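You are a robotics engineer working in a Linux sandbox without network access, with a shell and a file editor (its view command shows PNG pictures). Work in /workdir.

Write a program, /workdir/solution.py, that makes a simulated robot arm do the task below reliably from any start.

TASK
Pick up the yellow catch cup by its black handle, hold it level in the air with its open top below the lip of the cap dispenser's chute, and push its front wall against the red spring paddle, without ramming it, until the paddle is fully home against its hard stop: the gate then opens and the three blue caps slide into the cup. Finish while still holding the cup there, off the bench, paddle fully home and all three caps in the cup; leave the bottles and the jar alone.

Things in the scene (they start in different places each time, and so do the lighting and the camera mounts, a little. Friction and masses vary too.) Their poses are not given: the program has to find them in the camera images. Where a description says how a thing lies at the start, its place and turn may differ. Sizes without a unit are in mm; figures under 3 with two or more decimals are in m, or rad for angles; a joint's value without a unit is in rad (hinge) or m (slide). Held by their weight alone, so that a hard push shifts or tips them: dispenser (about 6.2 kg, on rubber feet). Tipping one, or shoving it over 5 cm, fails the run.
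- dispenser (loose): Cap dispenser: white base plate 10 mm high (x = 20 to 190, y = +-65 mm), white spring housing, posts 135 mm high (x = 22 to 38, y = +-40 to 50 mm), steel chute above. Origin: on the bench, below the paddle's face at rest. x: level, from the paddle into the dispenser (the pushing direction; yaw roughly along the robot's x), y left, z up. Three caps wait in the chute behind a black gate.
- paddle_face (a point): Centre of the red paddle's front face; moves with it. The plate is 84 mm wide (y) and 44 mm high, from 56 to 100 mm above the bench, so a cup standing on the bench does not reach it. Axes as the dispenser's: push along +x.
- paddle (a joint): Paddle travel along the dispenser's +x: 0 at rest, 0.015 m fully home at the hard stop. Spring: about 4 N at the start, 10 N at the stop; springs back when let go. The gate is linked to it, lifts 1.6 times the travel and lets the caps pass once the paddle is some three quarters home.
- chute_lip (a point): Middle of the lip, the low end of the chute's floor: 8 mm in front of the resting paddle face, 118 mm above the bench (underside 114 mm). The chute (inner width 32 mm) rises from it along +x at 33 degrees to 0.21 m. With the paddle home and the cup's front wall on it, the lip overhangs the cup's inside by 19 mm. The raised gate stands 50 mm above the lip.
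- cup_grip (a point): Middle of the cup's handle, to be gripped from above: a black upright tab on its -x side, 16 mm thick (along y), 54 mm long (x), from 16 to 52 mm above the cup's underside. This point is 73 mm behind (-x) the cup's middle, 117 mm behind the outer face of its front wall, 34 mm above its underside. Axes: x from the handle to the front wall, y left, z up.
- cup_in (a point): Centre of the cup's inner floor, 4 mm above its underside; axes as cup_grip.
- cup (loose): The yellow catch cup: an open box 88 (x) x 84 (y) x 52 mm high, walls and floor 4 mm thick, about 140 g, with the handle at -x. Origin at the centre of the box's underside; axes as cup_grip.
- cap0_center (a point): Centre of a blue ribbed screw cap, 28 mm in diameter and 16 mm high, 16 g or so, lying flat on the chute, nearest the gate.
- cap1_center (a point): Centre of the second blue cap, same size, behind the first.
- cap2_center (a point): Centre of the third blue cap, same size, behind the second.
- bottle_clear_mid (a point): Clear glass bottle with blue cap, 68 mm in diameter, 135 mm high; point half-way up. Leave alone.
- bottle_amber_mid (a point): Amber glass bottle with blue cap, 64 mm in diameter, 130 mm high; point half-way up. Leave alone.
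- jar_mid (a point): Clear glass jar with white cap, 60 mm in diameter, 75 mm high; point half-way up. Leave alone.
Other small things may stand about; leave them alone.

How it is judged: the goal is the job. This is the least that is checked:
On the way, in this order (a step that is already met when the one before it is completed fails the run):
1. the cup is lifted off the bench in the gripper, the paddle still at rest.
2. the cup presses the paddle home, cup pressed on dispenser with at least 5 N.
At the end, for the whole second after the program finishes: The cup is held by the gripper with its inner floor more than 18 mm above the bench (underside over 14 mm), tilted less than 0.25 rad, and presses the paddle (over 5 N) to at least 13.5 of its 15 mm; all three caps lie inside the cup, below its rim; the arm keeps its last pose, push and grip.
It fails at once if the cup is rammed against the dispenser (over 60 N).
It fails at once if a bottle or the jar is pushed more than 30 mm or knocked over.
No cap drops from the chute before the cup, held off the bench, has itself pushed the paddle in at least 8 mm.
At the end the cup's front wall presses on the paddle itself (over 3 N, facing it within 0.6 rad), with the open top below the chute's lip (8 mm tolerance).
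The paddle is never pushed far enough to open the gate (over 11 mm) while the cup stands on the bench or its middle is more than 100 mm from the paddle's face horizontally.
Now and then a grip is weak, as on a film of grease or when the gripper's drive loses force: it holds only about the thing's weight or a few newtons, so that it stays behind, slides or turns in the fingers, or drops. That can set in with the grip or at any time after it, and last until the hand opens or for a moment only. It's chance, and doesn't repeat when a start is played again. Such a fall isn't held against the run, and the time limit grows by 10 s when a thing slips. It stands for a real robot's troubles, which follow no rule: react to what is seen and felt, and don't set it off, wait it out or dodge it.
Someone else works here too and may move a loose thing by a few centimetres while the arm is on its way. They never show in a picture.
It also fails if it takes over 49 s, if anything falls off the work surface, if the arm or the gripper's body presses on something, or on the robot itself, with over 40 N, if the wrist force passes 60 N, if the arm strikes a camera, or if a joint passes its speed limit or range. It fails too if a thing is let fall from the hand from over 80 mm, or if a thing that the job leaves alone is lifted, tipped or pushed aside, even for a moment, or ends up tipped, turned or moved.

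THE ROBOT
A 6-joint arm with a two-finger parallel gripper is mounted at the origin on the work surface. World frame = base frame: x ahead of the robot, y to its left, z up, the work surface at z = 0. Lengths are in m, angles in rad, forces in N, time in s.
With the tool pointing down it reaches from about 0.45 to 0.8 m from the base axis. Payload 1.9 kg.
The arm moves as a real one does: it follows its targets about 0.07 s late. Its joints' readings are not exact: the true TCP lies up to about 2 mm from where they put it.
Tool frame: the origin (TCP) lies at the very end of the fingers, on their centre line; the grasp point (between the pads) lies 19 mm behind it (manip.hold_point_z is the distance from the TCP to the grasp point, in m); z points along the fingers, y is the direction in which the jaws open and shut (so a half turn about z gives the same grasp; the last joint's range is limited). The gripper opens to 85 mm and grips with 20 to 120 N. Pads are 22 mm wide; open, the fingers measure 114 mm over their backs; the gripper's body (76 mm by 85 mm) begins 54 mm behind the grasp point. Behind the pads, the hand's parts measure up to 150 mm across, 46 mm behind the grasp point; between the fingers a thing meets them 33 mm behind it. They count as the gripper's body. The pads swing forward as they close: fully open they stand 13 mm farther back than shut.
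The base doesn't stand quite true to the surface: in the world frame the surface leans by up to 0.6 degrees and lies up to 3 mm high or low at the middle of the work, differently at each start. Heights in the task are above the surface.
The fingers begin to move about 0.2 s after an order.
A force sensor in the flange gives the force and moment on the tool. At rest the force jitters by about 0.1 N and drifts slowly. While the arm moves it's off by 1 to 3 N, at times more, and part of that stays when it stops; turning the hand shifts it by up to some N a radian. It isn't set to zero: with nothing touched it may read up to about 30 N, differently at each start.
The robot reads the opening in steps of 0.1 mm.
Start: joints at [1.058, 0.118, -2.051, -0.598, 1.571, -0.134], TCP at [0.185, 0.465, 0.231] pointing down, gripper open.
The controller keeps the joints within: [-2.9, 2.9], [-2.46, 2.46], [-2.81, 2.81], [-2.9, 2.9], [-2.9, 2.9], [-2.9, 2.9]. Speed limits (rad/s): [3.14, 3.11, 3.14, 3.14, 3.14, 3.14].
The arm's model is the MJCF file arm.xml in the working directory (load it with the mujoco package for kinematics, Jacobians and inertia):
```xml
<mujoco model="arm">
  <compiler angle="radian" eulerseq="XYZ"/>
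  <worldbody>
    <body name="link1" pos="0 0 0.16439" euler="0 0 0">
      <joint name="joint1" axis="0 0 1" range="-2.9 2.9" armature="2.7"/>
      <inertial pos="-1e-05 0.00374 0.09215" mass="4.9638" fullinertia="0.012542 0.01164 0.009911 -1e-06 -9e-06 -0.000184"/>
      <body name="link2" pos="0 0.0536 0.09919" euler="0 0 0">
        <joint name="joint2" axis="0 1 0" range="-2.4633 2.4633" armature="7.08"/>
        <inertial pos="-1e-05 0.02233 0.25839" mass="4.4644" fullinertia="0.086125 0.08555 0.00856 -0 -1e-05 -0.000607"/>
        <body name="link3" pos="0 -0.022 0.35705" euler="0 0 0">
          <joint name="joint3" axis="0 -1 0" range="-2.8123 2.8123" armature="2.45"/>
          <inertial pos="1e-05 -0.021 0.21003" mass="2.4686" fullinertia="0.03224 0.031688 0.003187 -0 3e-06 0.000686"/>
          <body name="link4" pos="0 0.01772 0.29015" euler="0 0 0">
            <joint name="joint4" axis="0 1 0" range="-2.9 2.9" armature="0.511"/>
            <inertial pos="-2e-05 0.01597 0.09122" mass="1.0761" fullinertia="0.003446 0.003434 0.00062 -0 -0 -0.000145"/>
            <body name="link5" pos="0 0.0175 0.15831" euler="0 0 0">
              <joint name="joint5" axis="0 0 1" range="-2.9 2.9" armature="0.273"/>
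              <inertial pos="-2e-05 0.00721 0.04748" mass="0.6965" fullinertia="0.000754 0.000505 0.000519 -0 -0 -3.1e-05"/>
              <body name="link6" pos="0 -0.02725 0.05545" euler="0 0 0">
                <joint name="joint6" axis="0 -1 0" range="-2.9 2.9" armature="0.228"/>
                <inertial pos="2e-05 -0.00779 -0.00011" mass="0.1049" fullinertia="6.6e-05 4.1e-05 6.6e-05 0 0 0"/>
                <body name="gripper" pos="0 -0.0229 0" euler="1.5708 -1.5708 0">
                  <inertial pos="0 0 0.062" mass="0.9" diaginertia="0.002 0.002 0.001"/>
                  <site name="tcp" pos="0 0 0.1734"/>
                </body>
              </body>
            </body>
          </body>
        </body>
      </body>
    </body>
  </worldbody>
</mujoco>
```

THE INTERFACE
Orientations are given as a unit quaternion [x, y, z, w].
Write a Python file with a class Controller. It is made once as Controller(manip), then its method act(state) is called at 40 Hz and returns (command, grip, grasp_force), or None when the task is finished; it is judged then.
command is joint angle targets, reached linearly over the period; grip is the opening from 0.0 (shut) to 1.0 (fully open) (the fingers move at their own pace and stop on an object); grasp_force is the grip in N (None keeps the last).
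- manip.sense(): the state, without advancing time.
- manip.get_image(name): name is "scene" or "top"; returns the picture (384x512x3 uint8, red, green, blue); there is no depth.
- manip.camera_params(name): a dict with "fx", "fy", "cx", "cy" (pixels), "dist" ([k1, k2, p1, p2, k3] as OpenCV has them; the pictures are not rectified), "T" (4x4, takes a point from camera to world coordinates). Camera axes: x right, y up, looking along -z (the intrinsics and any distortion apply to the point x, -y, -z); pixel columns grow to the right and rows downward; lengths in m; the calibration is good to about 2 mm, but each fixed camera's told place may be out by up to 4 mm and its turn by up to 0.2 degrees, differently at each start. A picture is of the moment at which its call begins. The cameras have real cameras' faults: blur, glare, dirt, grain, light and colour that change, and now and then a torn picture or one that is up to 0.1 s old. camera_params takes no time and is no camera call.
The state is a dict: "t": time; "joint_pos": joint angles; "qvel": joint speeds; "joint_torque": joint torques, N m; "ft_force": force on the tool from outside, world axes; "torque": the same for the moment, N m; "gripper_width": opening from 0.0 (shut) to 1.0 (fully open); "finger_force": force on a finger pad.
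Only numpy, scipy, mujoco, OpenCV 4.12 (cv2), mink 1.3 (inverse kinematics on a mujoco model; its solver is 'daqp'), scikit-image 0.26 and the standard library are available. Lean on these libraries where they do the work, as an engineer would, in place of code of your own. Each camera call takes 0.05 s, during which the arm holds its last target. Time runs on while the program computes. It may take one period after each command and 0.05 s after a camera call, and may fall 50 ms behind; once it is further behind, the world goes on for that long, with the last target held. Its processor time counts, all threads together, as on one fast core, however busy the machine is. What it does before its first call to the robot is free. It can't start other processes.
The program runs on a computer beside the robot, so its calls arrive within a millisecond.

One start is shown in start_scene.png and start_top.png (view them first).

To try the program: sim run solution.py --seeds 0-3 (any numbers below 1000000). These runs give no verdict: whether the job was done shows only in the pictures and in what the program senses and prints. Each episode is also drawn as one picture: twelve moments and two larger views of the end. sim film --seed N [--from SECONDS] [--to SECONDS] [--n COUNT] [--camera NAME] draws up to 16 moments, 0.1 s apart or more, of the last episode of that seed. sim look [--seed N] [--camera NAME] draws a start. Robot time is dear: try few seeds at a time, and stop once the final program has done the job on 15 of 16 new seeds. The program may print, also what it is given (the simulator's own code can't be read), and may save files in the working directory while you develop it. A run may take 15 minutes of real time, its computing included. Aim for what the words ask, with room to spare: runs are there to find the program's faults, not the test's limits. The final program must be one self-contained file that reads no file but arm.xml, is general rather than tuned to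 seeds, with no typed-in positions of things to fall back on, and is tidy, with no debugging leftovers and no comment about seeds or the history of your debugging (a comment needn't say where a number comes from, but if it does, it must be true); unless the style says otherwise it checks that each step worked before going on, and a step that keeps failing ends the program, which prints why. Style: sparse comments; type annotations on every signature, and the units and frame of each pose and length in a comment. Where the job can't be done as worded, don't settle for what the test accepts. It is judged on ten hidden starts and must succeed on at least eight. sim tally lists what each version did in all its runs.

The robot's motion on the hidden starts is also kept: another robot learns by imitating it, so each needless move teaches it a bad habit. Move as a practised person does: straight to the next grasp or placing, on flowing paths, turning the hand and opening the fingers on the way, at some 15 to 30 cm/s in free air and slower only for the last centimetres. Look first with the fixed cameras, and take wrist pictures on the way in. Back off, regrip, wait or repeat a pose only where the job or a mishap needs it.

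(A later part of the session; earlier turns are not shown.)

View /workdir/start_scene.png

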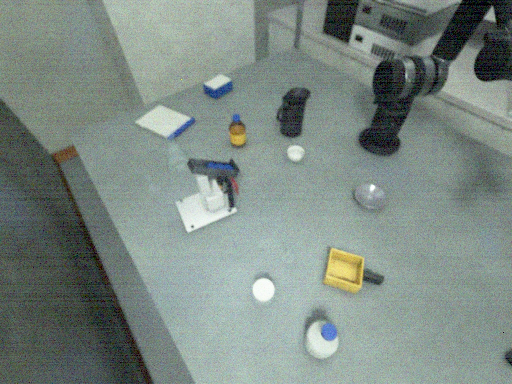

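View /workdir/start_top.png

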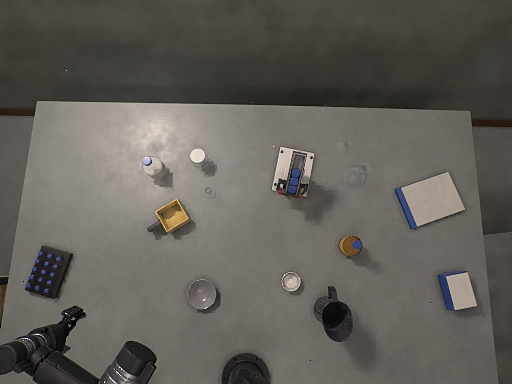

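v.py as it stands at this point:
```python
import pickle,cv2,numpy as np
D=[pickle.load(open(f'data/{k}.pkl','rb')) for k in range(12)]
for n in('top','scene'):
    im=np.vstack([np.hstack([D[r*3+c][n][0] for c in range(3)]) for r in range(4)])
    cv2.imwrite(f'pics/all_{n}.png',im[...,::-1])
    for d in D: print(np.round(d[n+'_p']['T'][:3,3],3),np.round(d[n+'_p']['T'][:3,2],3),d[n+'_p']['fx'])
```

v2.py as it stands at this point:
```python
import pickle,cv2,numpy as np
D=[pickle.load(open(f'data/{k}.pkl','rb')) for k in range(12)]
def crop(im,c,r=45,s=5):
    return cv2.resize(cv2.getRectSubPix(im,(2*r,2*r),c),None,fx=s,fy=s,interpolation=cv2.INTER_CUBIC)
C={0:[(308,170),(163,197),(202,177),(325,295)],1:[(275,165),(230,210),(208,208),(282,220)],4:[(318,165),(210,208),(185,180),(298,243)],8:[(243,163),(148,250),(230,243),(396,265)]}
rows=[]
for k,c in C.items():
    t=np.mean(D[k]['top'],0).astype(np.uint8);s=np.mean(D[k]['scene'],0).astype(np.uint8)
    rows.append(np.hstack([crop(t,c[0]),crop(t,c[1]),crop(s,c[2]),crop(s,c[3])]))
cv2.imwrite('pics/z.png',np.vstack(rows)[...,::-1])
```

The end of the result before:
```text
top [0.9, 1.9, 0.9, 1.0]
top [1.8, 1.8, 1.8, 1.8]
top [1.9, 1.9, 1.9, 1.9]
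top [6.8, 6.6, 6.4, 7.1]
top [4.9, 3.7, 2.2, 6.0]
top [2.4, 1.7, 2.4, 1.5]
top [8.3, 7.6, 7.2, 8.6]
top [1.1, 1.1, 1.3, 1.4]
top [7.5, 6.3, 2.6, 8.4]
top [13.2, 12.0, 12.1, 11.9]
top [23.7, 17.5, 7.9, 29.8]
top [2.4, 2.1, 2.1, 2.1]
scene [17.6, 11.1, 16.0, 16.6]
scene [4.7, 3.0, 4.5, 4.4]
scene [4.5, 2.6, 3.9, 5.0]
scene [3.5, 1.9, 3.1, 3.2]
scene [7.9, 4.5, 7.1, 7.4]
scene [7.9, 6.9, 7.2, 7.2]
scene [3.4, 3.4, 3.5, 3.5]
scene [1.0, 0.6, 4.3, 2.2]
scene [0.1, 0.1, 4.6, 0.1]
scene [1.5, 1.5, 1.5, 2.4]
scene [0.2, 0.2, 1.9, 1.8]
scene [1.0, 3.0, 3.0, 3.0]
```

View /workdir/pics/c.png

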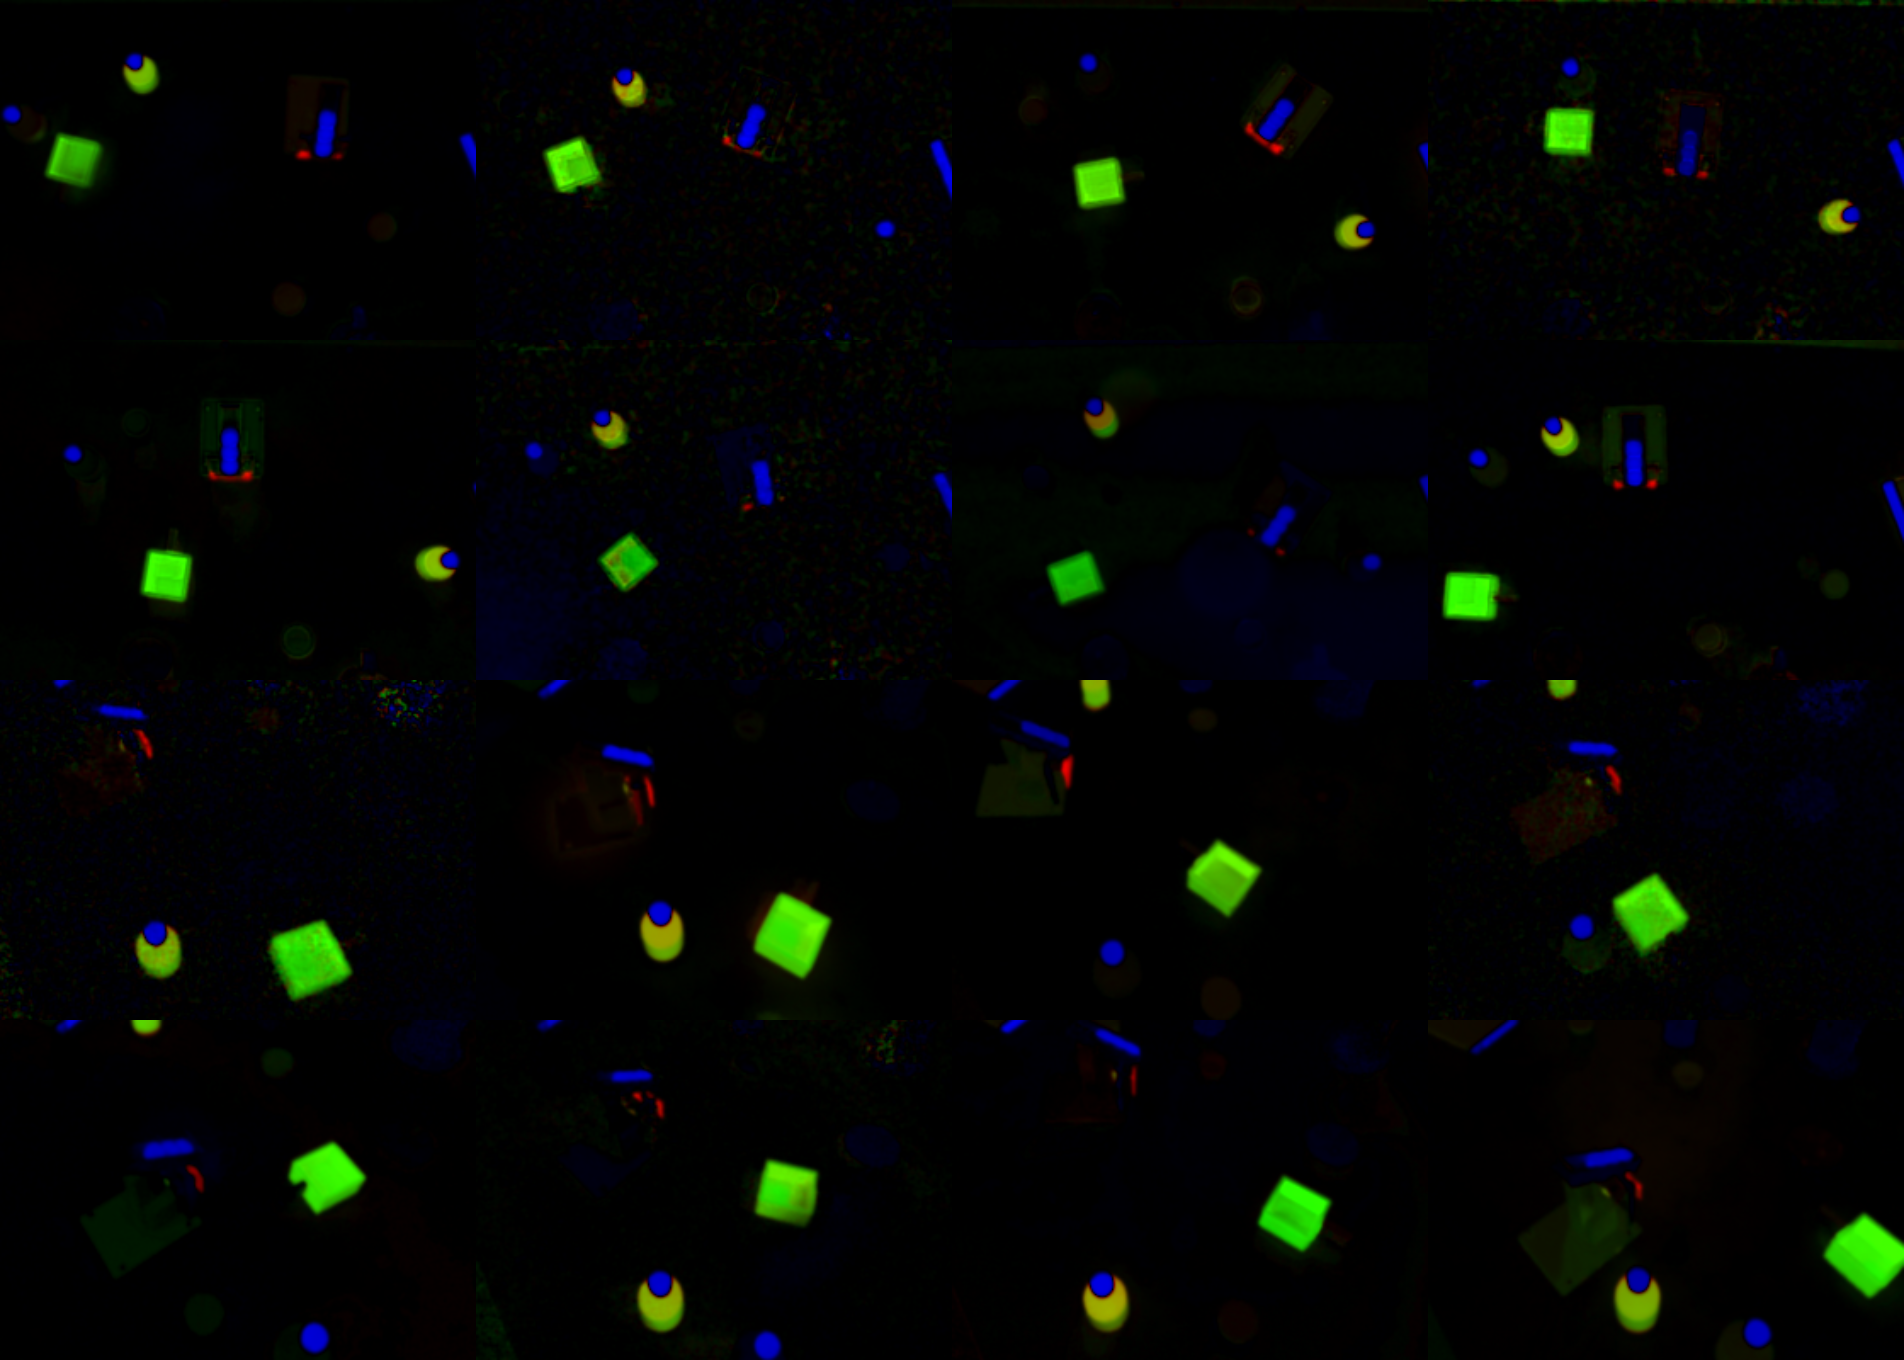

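```bash
cd /workdir; cat > p1.py <<'E'
"""Take the catch cup by its handle and press it on the dispenser's paddle until the caps drop in.

Lengths are in m, angles in rad, forces in N, times in s. A Pose is (x, y, z, yaw, pitch) in the
world frame, with positive pitch nose down. The hand's pose is that of its grasp point, with x
along the handle and z up; the cup's pose is that of its grip point; the dispenser's, of its origin.
"""
from __future__ import annotations

from dataclasses import dataclass
from itertools import product
from typing import Any, Callable, Generator, Iterable

import cv2
import mink
import mujoco
import numpy as np
from scipy.optimize import least_squares
from scipy.spatial.transform import Rotation

cv2.setNumThreads(1)

Array = np.ndarray
Pose = np.ndarray
Command = tuple[Array, float, float]
Steps = Generator[Command, None, Any]


def box(x: tuple[float, float], y: tuple[float, float], z: tuple[float, float]) -> Array:
    """Corners of a box from its extents (m, any frame)."""
    return np.array(list(product(x, y, z)))


def segment(a: Iterable[float], b: Iterable[float], count: int) -> Array:
    return np.linspace(np.array(a, float), np.array(b, float), count)


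# The cup: m, in the frame of its grip point.
GRIP_HEIGHT = 0.034
CUP_FRONT = 0.117
CUP_MIDDLE = np.array([0.073, 0.0, 0.0])
CUP_BOX = box((0.029, CUP_FRONT), (-0.042, 0.042), (-GRIP_HEIGHT, 0.018))
HANDLE_BOX = box((-0.027, 0.027), (-0.008, 0.008), (-0.018, 0.018))
HANDLE_WIDTH = 0.016

# The dispenser: m, in its own frame.
PADDLE_TRAVEL = 0.015
PLATE = np.array([[0.02, -0.065, 0.01], [0.19, -0.065, 0.01], [0.19, 0.065, 0.01], [0.02, 0.065, 0.01]])
BOLTS = np.array([[0.176, -0.053, 0.012], [0.176, 0.053, 0.012]])
CAP_TOPS = segment((0.0, 0.0, 0.142), (0.047, 0.0, 0.173), 3)
PADDLE_BOX = box((0.0, 0.006), (-0.042, 0.042), (0.056, 0.1))
CHUTE_BOX = np.vstack([box((-0.012, 0.04), (-0.024, 0.024), (0.114, 0.17)),
                       box((0.12, 0.135), (-0.024, 0.024), (0.2, 0.235))])
STAND_BOX = box((0.02, 0.11), (-0.05, 0.05), (0.01, 0.135))

BOTTLE_RADIUS = 0.034
BOTTLE_HEIGHT = 0.135


def wrap(angle: Any, period: float = 2 * np.pi) -> Any:
    return (angle + period / 2) % period - period / 2


def place(pose: Pose, points: Array) -> Array:
    """Points (m, frame of the pose) in the world frame; poses may be stacked along leading axes."""
    x, y, z, yaw, pitch = (pose[..., i, None] for i in range(5))
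    px, py, pz = np.atleast_2d(points).T
    ahead = np.cos(pitch) * px + np.sin(pitch) * pz
    up = np.cos(pitch) * pz - np.sin(pitch) * px
    c, s = np.cos(yaw), np.sin(yaw)
    return np.stack([x + c * ahead - s * py, y + s * ahead + c * py, z + up], axis=-1)


def moved(pose: Pose, ahead: float = 0.0, left: float = 0.0, up: float = 0.0) -> Pose:
    """The pose shifted along its own axes (m)."""
    return np.r_[place(pose, np.array([ahead, left, up]))[0], pose[3:]]


def local(pose: Pose, points: Array) -> Array:
    """World points (m) in the level frame of the pose."""
    c, s = np.cos(pose[3]), np.sin(pose[3])
    return (points - pose[:3]) @ np.array([[c, -s, 0.0], [s, c, 0.0], [0.0, 0.0, 1.0]])


def heading(yaw: Any) -> Array:
    return np.stack([np.cos(yaw), np.sin(yaw)], axis=-1)


@dataclass
class Blob:
    pixels: Array  # column, row
    centre: Array  # m, world
    axis: float  # rad, world yaw of the long axis
    length: float  # m
    width: float  # m


class View:
    """One picture as colour maps, with its camera model and a mask of what the arm may hide."""

    def __init__(self, rgb: Array, camera: dict[str, Any], arm: list[tuple[Array, Array, float]]) -> None:
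        self.T, self.dist = np.array(camera["T"]), np.array(camera["dist"])
        self.K = np.array([[camera["fx"], 0, camera["cx"]], [0, camera["fy"], camera["cy"]], [0, 0, 1.0]])
        image = cv2.GaussianBlur(rgb.astype(np.float32), (0, 0), 0.6)
        self.hidden = np.zeros(rgb.shape[:2], np.uint8)
        for a, b, radius in arm:
            self.hide_rod(a, b, radius)
        centre = np.s_[120:330:5, 130:400:5]
        bench = np.median(image[centre][self.hidden[centre] == 0], axis=0) + 1.0
        r, g, b = (channel / level for channel, level in zip(cv2.split(image), bench))
        scale = 1.0 / (np.maximum(np.maximum(r, g), b) + 0.15)
        self.yellow = (np.minimum(r, g) - b) * scale
        self.blue = (b - np.maximum(r, g)) * scale
        self.red = (r - np.maximum(g, b)) * scale
        self.light = np.log((r + g + b) / 3 + 0.1)

    def project(self, points: Array) -> Array:
        """World points (m) to pixels."""
        p = (points - self.T[:3, 3]) @ self.T[:3, :3]
        x, y = -p[..., 0] / p[..., 2], p[..., 1] / p[..., 2]
        k1, k2, p1, p2, k3 = self.dist
        r2 = np.minimum(x * x + y * y, 2.0)
        radial = 1 + r2 * (k1 + r2 * (k2 + r2 * k3))
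        u = x * radial + 2 * p1 * x * y + p2 * (r2 + 2 * x * x)
        v = y * radial + 2 * p2 * x * y + p1 * (r2 + 2 * y * y)
        return np.stack([u * self.K[0, 0] + self.K[0, 2], v * self.K[1, 1] + self.K[1, 2]], axis=-1)

    def lift(self, pixels: Array, height: float) -> Array:
        """Pixels to world points (m) on the level plane at that height."""
        xy = cv2.undistortPoints(pixels.reshape(-1, 1, 2).astype(float), self.K, self.dist)[:, 0]
        rays = np.c_[xy[:, 0], -xy[:, 1], -np.ones(len(xy))] @ self.T[:3, :3].T
        return self.T[:3, 3] + rays * (height - self.T[2, 3]) / rays[:, 2:]

    def sample(self, image: Array, points: Array) -> Array:
        """Values of a map at world points (m)."""
        pixels = self.project(points).astype(np.float32)
        values = cv2.remap(image, pixels.reshape(-1, pixels.shape[-2], 2), None, cv2.INTER_LINEAR)
        return values.reshape(pixels.shape[:-1])

    def hull(self, points: Array) -> Array:
        """Outline (pixels) of a convex body given by world points (m)."""
        pixels = self.project(points)
        return pixels[cv2.convexHull(pixels.astype(np.float32), returnPoints=False)[:, 0]]

    def mask(self, points: Array) -> Array:
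        image = np.zeros_like(self.hidden)
        return cv2.fillConvexPoly(image, np.int32(self.hull(points) * 16), 1, shift=4)

    def hide_rod(self, a: Array, b: Array, radius: float) -> None:
        """Mark a rod between two world points (m) as hiding what is behind it."""
        points = segment(a, b, 10)
        depths = (self.T[:3, 3] - points) @ self.T[:3, 2]
        for pixel, depth in zip(self.project(points), np.maximum(depths, 0.05)):
            centre = np.clip(pixel, -2000, 2000).round().astype(int).tolist()
            cv2.circle(self.hidden, centre, int(self.K[0, 0] * radius / depth + 1.5), 1, -1)

    def hide_bottles(self, bottles: list[Array]) -> None:
        """Blank out the bottles (m, world xy), as the amber one has the cup's colour."""
        ring = heading(np.linspace(0, 2 * np.pi, 12)) * (BOTTLE_RADIUS + 0.007)
        for xy in bottles:
            body = self.mask(np.vstack([np.c_[xy + ring, np.full(12, z)] for z in (0.0, 0.11)]))
            self.yellow[body > 0] = 0.0
            self.hidden |= cv2.dilate(body, np.ones((3, 3), np.uint8))

    def blobs(self, image: Array, level: float, height: float) -> list[Blob]:
        """Patches of a map above a level, largest first, measured on the plane at that height (m)."""
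        count, labels, stats, _ = cv2.connectedComponentsWithStats(np.uint8(image > level))
        found = []
        for i in 1 + np.argsort(-stats[1:count, 4])[:14]:
            x, y, w, h, area = stats[i]
            if area < 20:
                break
            pixels = np.argwhere(labels[y:y + h, x:x + w] == i)[:, ::-1] + (x, y)
            values = image[pixels[:, 1], pixels[:, 0]]
            points = self.lift(pixels[values > 0.5 * np.percentile(values, 80)], height)
            spread, axes = np.linalg.eigh(np.cov(points[:, :2].T))
            width, length = 4 * np.sqrt(np.abs(spread))
            found.append(Blob(pixels, points.mean(axis=0), np.arctan2(axes[1, 1], axes[0, 1]), length, width))
        return found


def find_bottles(view: View) -> list[Array]:
    """Places (m, world xy) of the bottles, from their round blue caps."""
    return [blob.centre[:2] for blob in view.blobs(view.blue, 0.13, BOTTLE_HEIGHT - 0.006)
            if 0.024 < blob.width and blob.length < min(0.052, 1.5 * blob.width)]


class Outline:
    """The edge of a yellow patch, less the stretches that something may hide."""

    def __init__(self, view: View, pixels: Array) -> None:
        self.view = view
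        patch = np.zeros_like(view.hidden)
        patch[pixels[:, 1], pixels[:, 0]] = 1
        x, y, w, h = cv2.boundingRect(patch := cv2.dilate(patch, np.ones((5, 5), np.uint8)))
        crop = (view.yellow * patch)[y:y + h, x:x + w]
        level = 0.55 * np.median(view.yellow[pixels[:, 1], pixels[:, 0]])
        fine = np.uint8(cv2.resize(crop, None, fx=4, fy=4) > level)
        contours, _ = cv2.findContours(fine, cv2.RETR_EXTERNAL, cv2.CHAIN_APPROX_NONE)
        edge = (np.vstack(contours)[::4, 0] + 0.5) / 4 - 0.5 + (x, y)
        index = edge.round().astype(int)
        self.points = edge[view.hidden[index[:, 1], index[:, 0]] == 0]

    def offsets(self, cup: Pose) -> Array:
        """How far (pixels) each edge point lies outside the silhouette of a cup at that pose."""
        corners = self.view.hull(place(cup, CUP_BOX))
        sides = np.roll(corners, -1, axis=0) - corners
        normals = sides[:, ::-1] * (1, -1) / np.linalg.norm(sides, axis=1, keepdims=True)
        return (self.points @ normals.T - (corners * normals).sum(axis=1)).max(axis=1)

    def agreement(self, cup: Pose) -> float:
        """Share of the edge that the pose explains."""
        return float(np.mean(np.abs(self.offsets(cup)) < 1.2))


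def cup_outline(view: View, near: Array, within: float) -> Outline | None:
    """The yellow edge within a distance (m) of a world point, if enough of it shows."""
    blobs = [blob.pixels for blob in view.blobs(view.yellow, 0.2, near[2])
             if np.linalg.norm(blob.centre - near) < within]
    outline = Outline(view, np.vstack(blobs)) if blobs else None
    return outline if outline and len(outline.points) >= 35 else None


def fit_cup(outlines: list[Outline], pose_of: Callable[[Array], Pose], guess: Array, spread: Array) -> Array:
    """Parameters of the cup pose that best explains the outlines, drawn to the guess by their spread."""
    def residuals(step: Array) -> Array:
        cup = pose_of(guess + step * spread)
        return np.concatenate([outline.offsets(cup) for outline in outlines] + [step])

    step = np.zeros(len(guess))
    for loss, scale in (("soft_l1", 2.0), ("cauchy", 0.7)):
        step = least_squares(residuals, step, loss=loss, f_scale=scale, max_nfev=8, xtol=1e-2, ftol=1e-3).x
    return guess + step * spread


def standing(middle: Array) -> Pose:
    """Pose of a cup on the bench from its middle (m, world x and y) and yaw."""
    return moved(np.array([middle[0], middle[1], GRIP_HEIGHT, middle[2], 0.0]), -CUP_MIDDLE[0])


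def handle_contrast(view: View, cup: Pose) -> float:
    """How much darker than its surroundings the picture is where that cup's handle would be."""
    handle = view.mask(place(cup, HANDLE_BOX))
    x, y, w, h = cv2.boundingRect(handle)
    crop = np.s_[max(y - 5, 0):y + h + 5, max(x - 5, 0):x + w + 5]
    handle, light = handle[crop], view.light[crop]
    clear = (view.hidden[crop] == 0) & (view.yellow[crop] < 0.2)
    inside = clear & (handle > 0)
    around = clear & (cv2.dilate(handle, np.ones((7, 7), np.uint8)) > cv2.dilate(handle, np.ones((3, 3), np.uint8)))
    if inside.sum() < 12 or around.sum() < 12:
        return 0.0
    return float(np.percentile(light[around], 40) - np.median(light[inside]))


def fit_standing(outlines: list[Outline], middle: Array) -> tuple[Array, float]:
    """Refine a standing cup's middle (m, world x and y; yaw) in each view; the mean and its agreement."""
    fits = [fit_cup([outline], standing, middle, np.array([0.05, 0.05, 0.5])) for outline in outlines]
    weights = [len(outline.points) ** 2 for outline in outlines]
    agreements = [outline.agreement(standing(fit)) for outline, fit in zip(outlines, fits)]
    weights = np.multiply(weights, np.power(agreements, 4)) + 1e-9
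    return np.average(fits, axis=0, weights=weights), float(np.average(agreements, weights=weights))


def find_cup(views: list[View]) -> Pose | None:
    """The cup standing anywhere on the bench."""
    for view in views:
        for blob in view.blobs(view.yellow, 0.2, GRIP_HEIGHT)[:3]:
            outlines = [o for v in views if (o := cup_outline(v, blob.centre, 0.06))]
            if not outlines or blob.width < 0.06 or blob.length > 0.18:
                continue
            guesses = [np.r_[blob.centre[:2], yaw] for yaw in np.arange(8) * np.pi / 16]
            guess = min(guesses, key=lambda g: sum(np.abs(o.offsets(standing(g))).mean() for o in outlines))
            middle, _ = fit_standing(outlines, guess)
            turns = [middle + (0, 0, k * np.pi / 2) for k in range(4)]
            contrasts = [sum(handle_contrast(v, standing(turn)) for v in views) for turn in turns]
            middle, agreement = fit_standing(outlines, turns[int(np.argmax(contrasts))])
            DBG.append((np.round(contrasts,2),round(agreement,2),[np.round(fit_standing([o],middle)[0]-middle,4) for o in outlines]))
            if agreement > 0.7 and max(contrasts) > 0.1:
                return standing(middle)
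    return None


def dispenser_match(view: View, poses: Array, guess: Pose) -> Array:
    """How well each dispenser pose lays the plate's edges, bolts, caps and paddle on the picture."""
    def mean(values: Array, points: Array) -> Array:
        shown = view.sample(view.hidden, place(guess, points)) == 0
        return (values * shown).sum(axis=-1) / len(points)

    def at(image: Array, points: Array) -> Array:
        return view.sample(image, place(poses, points))

    edge = np.vstack([segment(PLATE[0], PLATE[1], 16)[2:-1], segment(PLATE[1], PLATE[2], 14)[1:-1],
                      segment(PLATE[2], PLATE[3], 16)[1:-2]])
    outward = np.repeat([[0, -1, 0], [1, 0, 0], [0, 1, 0]], [13, 12, 13], axis=0) * 0.0035
    step = at(view.light, edge - outward) - at(view.light, edge + outward)
    rings = (BOLTS[:, None] + np.c_[heading(np.arange(4) * np.pi / 2) * 0.008, np.zeros(4)]).reshape(-1, 3)
    bolts = at(view.light, rings).reshape(-1, 2, 4).mean(axis=-1) - at(view.light, BOLTS)
    rims = (CAP_TOPS[:, None] + [[0.009, 0, 0.006], [-0.009, 0, -0.006], [0, 0.011, 0], [0, -0.011, 0]]).reshape(-1, 3)
    paddle = np.vstack([segment((0.003, y, 0.075), (0.003, y, 0.098), 2) for y in (-0.038, 0.038)])
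    return (mean(np.tanh(step / 0.3), edge) + 0.25 * mean(np.tanh(bolts / 0.6), BOLTS)
            + 0.5 * mean(np.tanh(at(view.blue, rims) / 0.4), rims)
            + 0.2 * mean(np.tanh(at(view.red, paddle) / 0.3), paddle))


def fit_dispenser(view: View, guess: Pose) -> tuple[Pose, float]:
    """Coarse-to-fine search about a guess, turning about the caps; the pose and its match."""
    grid = np.array(list(product(range(-3, 4), repeat=3)), float)
    pivot = CAP_TOPS[1, 0] + 0.03
    best, match = guess, 0.0
    for step in (0.003, 0.001, 0.0004):
        yaws = best[3] + grid[:, 2] * step * 10
        xy = best[:2] + pivot * (heading(best[3]) - heading(yaws)) + grid[:, :2] * step
        poses = np.c_[xy, np.zeros(len(grid)), yaws, np.zeros(len(grid))]
        matches = dispenser_match(view, poses, best)
        best, match = poses[np.argmax(matches)], float(matches.max())
    return best, match


def chute_guesses(view: View) -> list[Pose]:
    """Dispenser poses suggested by a row of three blue caps; the chute rises away from the robot."""
    guesses = []
    for blob in view.blobs(view.blue, 0.1, CAP_TOPS[1, 2]):
        if 0.05 < blob.length < 0.13 and blob.width < 0.045:
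            yaws = np.linspace(-1.2, 1.2, 81)
            poses = np.c_[blob.centre[:2] - CAP_TOPS[1, 0] * heading(yaws), 0 * yaws, yaws, 0 * yaws]
            ends = view.lift(view.project(place(poses, CAP_TOPS[[0, 2]])), CAP_TOPS[1, 2]).reshape(-1, 2, 3)
            rows = ends[:, 1] - ends[:, 0]
            errors = np.abs(wrap(np.arctan2(rows[:, 1], rows[:, 0]) - blob.axis, np.pi))
            guesses.append(poses[np.argmin(errors)])
    return guesses
DBG=[]
E
cat > t1.py <<'E'
import pickle,time,sys
from p1 import *
D=[pickle.load(open(f'data/{k}.pkl','rb')) for k in range(12)]
tiles=[];warp={0:[],1:[]}
for k,d in enumerate(D):
    t0=time.process_time()
    V=[View(d[n][0],d[n+'_p'],[]) for n in('top','scene')]
    t1=time.process_time()
    B=find_bottles(V[0]); B2=find_bottles(V[1])
    for v in V:v.hide_bottles(B)
    cup=find_cup(V); t2=time.process_time()
    F=[max([fit_dispenser(v,g) for g in chute_guesses(v)],key=lambda f:f[1]) for v in V]
    t3=time.process_time()
    print(k,'cup',np.round(cup,3),DBG[-1],len(B),len(B2),np.round([t1-t0,t2-t1,t3-t2],3))
    print('    ',np.round(F[0][0],4),round(F[0][1],2),np.round(F[1][0]-F[0][0],4),round(F[1][1],2),[np.round(chute_guesses(v),3).tolist() for v in V])
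    for i,(v,n) in enumerate(zip(V,('top','scene'))):
        im=cv2.resize(d[n][0],None,fx=4,fy=4,interpolation=cv2.INTER_CUBIC)
        def dr(p,c): cv2.polylines(im,[np.int32((v.hull(p)+.5)*4-.5)],True,c,1)
        dp=F[i][0]
        dr(place(cup,CUP_BOX),(255,0,0));dr(place(cup,HANDLE_BOX),(0,255,0));dr(place(dp,PLATE),(255,0,0));dr(place(dp,PADDLE_BOX),(0,255,0));dr(place(dp,CHUTE_BOX),(0,255,255))
        for p in v.project(place(dp,np.vstack([BOLTS,CAP_TOPS]))): cv2.circle(im,np.int32((p+.5)*4).tolist(),3,(255,255,0),1)
        for c in (place(cup,np.array([.05,0,0])),place(dp,np.array([.09,0,.08]))):
            tiles.append(cv2.getRectSubPix(im,(320,320),tuple(map(float,v.project(c)[0]*4))))
        X,Y=np.meshgrid(np.arange(-30,220)/1e3,np.arange(-90,90)/1e3)
        pts=place(dp,np.c_[X.ravel(),Y.ravel(),0*X.ravel()+.011]).reshape(*X.shape,3)
        warp[i].append(v.sample(v.light,pts))
cv2.imwrite('pics/z.png',np.vstack([np.hstack(tiles[r*6:r*6+6]) for r in range(6)])[...,::-1])
for i in (0,1):
    m=cv2.GaussianBlur(np.mean(warp[i],0),(0,0),1)
    for x0,y0 in((176,53),(176,-53),(45,55),(45,-55)):
        c=m[y0+90-8:y0+90+9,x0+30-8:x0+30+9]; a=np.unravel_index(c.argmin(),c.shape); print(i,x0+a[1]-8,y0+a[0]-8)
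E
python t1.py
```

View /workdir/pics/z.png

```text
0 cup [ 0.527  0.314  0.034 -0.253  0.   ] (array([ 0.78,  0.03,  0.05, -0.03]), 0.94, [array([0.0119, 0.0057, 0.0412]), array([-0.0044, -0.0021, -0.0151])]) 2 2 [0.026 0.085 0.067]
     [ 0.6017 -0.2092  0.     -0.066   0.    ] 1.45 [-0.0075 -0.0007  0.     -0.006   0.    ] 1.02 [[[0.613, -0.21, -0.0, -0.09, -0.0], [0.064, 0.678, 0.0, 0.12, 0.0], [0.113, 0.631, 0.0, 0.51, 0.0]], [[0.601, -0.22, -0.0, -0.12, -0.0], [-0.081, -0.051, 0.0, 0.36, 0.0], [0.288, -0.194, -0.0, -1.11, -0.0], [-0.545, 0.102, 0.0, 0.06, 0.0]]]
1 cup [0.493 0.04  0.034 0.453 0.   ] (array([ 0.48,  0.1 ,  0.05, -0.03]), 1.0, [array([-0.0004,  0.004 ,  0.0046]), array([ 0.0002, -0.0024, -0.0027])]) 2 2 [0.019 0.061 0.059]
     [ 0.6218 -0.0604  0.     -0.25    0.    ] 1.43 [ 0.0064 -0.0036  0.      0.01    0.    ] 1.07 [[[0.634, -0.063, -0.0, -0.27, -0.0], [0.32, 0.622, -0.0, -0.63, -0.0], [0.303, 0.658, -0.0, -0.63, -0.0], [0.053, 0.66, 0.0, 0.15, 0.0], [0.156, -0.28, -0.0, -0.57, -0.0]], [[0.638, -0.071, -0.0, -0.27, -0.0]]]
2 cup [0.597 0.088 0.034 1.846 0.   ] (array([ 0.1 ,  0.94, -0.04,  0.01]), 1.0, [array([ 0.0003, -0.0013, -0.0039]), array([-0.0002,  0.0009,  0.0034])]) 2 1 [0.006 0.059 0.071]
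     [ 0.6466 -0.1513  0.      0.328   0.    ] 1.31 [0.0027 0.0049 0.     0.016  0.    ] 1.02 [[[0.656, -0.148, 0.0, 0.3, 0.0], [0.305, 0.647, -0.0, -0.63, -0.0], [0.287, 0.62, -0.0, -0.6, -0.0], [0.347, 0.605, -0.0, -0.6, -0.0], [0.132, 0.584, 0.0, 0.75, 0.0], [0.117, 0.614, 0.0, 0.6, 0.0], [0.038, 0.683, 0.0, 1.2, 0.0]], [[0.66, -0.148, 0.0, 0.3, 0.0]]]
3 cup [0.521 0.229 0.034 0.401 0.   ] (array([ 0.65,  0.24, -0.02, -0.  ]), 0.99, [array([ 0.0051, -0.0006,  0.0041]), array([-0.0026,  0.0003, -0.0021])]) 2 1 [0.005 0.06  0.048]
     [ 0.6237 -0.1019  0.     -0.36    0.    ] 1.56 [-0.0052  0.0077  0.     -0.004   0.    ] 1.07 [[[0.634, -0.106, -0.0, -0.39, -0.0], [0.293, 0.69, -0.0, -0.66, -0.0], [0.024, 0.597, 0.0, 0.57, 0.0], [0.052, 0.329, 0.0, 0.78, 0.0]], [[0.627, -0.105, -0.0, -0.39, -0.0]]]
4 cup [0.571 0.095 0.034 1.763 0.   ] (array([-0.02,  1.01,  0.1 , -0.02]), 1.0, [array([ 0.0027,  0.0018, -0.0084]), array([-0.0021, -0.0014,  0.0065])]) 2 1 [0.005 0.06  0.048]
     [ 0.6411 -0.1738  0.     -0.636   0.    ] 1.45 [ 0.0016 -0.0031  0.      0.028   0.    ] 0.8 [[[0.279, -0.628, 0.0, 0.51, 0.0], [0.653, -0.181, -0.0, -0.66, -0.0], [0.282, 0.656, -0.0, -0.63, -0.0], [0.011, 0.588, 0.0, 0.54, 0.0]], [[0.651, -0.188, -0.0, -0.66, -0.0]]]
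5 cup [0.5   0.092 0.034 1.163 0.   ] (array([0.79, 0.16, 0.  , 0.  ]), 0.95, [array([0.0016, 0.0018, 0.0107]), array([-0.0012, -0.0013, -0.0078])]) 2 3 [0.005 0.058 0.065]
     [ 0.6424  0.0041  0.     -0.296   0.    ] 1.41 [ 0.0034 -0.0006  0.      0.018   0.    ] 1.11 [[[0.654, -0.0, -0.0, -0.3, -0.0], [0.156, -0.256, -0.0, -1.2, -0.0], [0.127, 0.623, 0.0, 0.9, 0.0]], [[0.655, -0.004, -0.0, -0.3, -0.0], [-0.195, -0.187, 0.0, 0.42, 0.0], [-0.995, -0.234, 0.0, 0.24, 0.0], [0.109, 0.036, 0.0, 0.36, 0.0]]]
6 cup [0.673 0.234 0.034 4.671 0.   ] (array([-0.02, -0.01,  0.09,  0.71]), 0.91, [array([0.0006, 0.0017, 0.0196]), array([-0.0017, -0.0046, -0.0518])]) 2 1 [0.004 0.052 0.095]
     [ 0.5709 -0.0855  0.     -0.1     0.    ] 1.29 [ 0.0047 -0.0008  0.      0.022   0.    ] 0.96 [[[0.582, -0.087, -0.0, -0.09, -0.0], [0.32, 0.614, -0.0, -0.63, -0.0], [0.3, 0.681, -0.0, -0.66, -0.0], [0.342, 0.639, -0.0, -0.63, -0.0], [0.362, 0.665, -0.0, -0.66, -0.0], [0.065, 0.282, 0.0, 1.2, 0.0]], [[0.583, -0.091, -0.0, -0.12, -0.0], [-0.501, 0.066, 0.0, 0.18, 0.0], [-0.786, -0.179, 0.0, 0.21, 0.0], [0.065, 0.047, 0.0, 0.42, 0.0], [-0.531, 0.083, 0.0, 0.21, 0.0]]]
7 cup [0.512 0.114 0.034 3.022 0.   ] (array([-0.06, -0.02,  1.27,  0.  ]), 0.9, [array([ 0.0013, -0.0002, -0.0059]), array([-0.001 ,  0.0001,  0.0047])]) 2 1 [0.005 0.054 0.06 ]
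     [ 0.6429 -0.0038  0.      0.014   0.    ] 1.28 [-0.003   0.0011  0.      0.002   0.    ] 0.91 [[[0.652, -0.005, 0.0, 0.0, 0.0], [0.277, 0.653, -0.0, -0.63, -0.0], [0.295, 0.619, -0.0, -0.63, -0.0], [0.325, 0.641, -0.0, -0.63, -0.0], [0.046, 0.336, 0.0, 0.72, 0.0]], [[0.651, -0.009, 0.0, 0.0, 0.0], [0.491, -0.403, 0.0, 1.11, 0.0]]]
8 cup [0.393 0.273 0.034 1.551 0.   ] (array([-0.01,  1.54,  0.17,  0.05]), 0.97, [array([-0.0006,  0.0007,  0.0019]), array([ 0.0004, -0.0006, -0.004 ])]) 2 2 [0.005 0.051 0.054]
     [0.62   0.0114 0.     0.058  0.    ] 1.53 [0.0043 0.0003 0.     0.016  0.    ] 1.0 [[[0.633, 0.012, 0.0, 0.03, 0.0], [0.318, 0.68, -0.0, -0.63, -0.0], [0.002, 0.587, 0.0, 0.54, 0.0], [0.367, 0.668, -0.0, -0.66, -0.0], [0.029, 0.314, 0.0, 0.81, 0.0]], [[0.636, 0.01, 0.0, 0.03, 0.0]]]
9 cup [0.435 0.202 0.034 5.405 0.   ] (array([-0.02,  0.27,  0.02,  0.79]), 0.88, [array([0.0048, 0.0005, 0.0164]), array([-0.0036, -0.0003, -0.0122])]) 2 2 [0.005 0.059 0.051]
     [ 0.5898 -0.1404  0.      0.206   0.    ] 1.28 [-0.0053  0.0035  0.      0.008   0.    ] 1.09 [[[0.602, -0.138, 0.0, 0.21, 0.0], [0.051, 0.641, 0.0, 0.36, 0.0], [0.296, 0.686, -0.0, -0.66, -0.0], [0.112, 0.604, 0.0, 0.6, 0.0], [0.085, 0.606, -0.0, -1.2, -0.0]], [[0.596, -0.142, 0.0, 0.18, 0.0]]]
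10 cup [0.415 0.29  0.034 5.072 0.   ] (array([-0.34, -0.03,  0.14,  0.95]), 0.97, [array([-0.0011,  0.0009, -0.0323]), array([ 0.0005, -0.0004,  0.0133])]) 2 2 [0.005 0.055 0.043]
     [ 0.5028 -0.173   0.     -0.614   0.    ] 1.1 [0.0059 0.0035 0.     0.006  0.    ] 0.69 [[[0.512, -0.178, -0.0, -0.63, -0.0], [0.294, 0.678, -0.0, -0.63, -0.0], [0.275, 0.651, -0.0, -0.6, -0.0], [0.357, 0.662, -0.0, -0.63, -0.0]], [[0.514, -0.18, -0.0, -0.66, -0.0]]]
11 cup [0.58  0.244 0.034 1.584 0.   ] (array([-0.05,  0.92,  0.02, -0.02]), 0.92, [array([ 0.0035, -0.0013,  0.0013]), array([-0.0008,  0.0003, -0.0003])]) 2 2 [0.006 0.057 0.029]
     [ 0.6287 -0.2374  0.     -0.422   0.    ] 1.33 [0.0054 0.0025 0.     0.024  0.    ] 0.92 [[[0.641, -0.245, -0.0, -0.42, -0.0], [0.045, 0.656, 0.0, 0.12, 0.0]], [[0.641, -0.247, -0.0, -0.42, -0.0]]]
0 174 55
0 173 -56
0 47 54
0 51 -48
1 172 53
1 171 -61
1 37 47
1 37 -61
```

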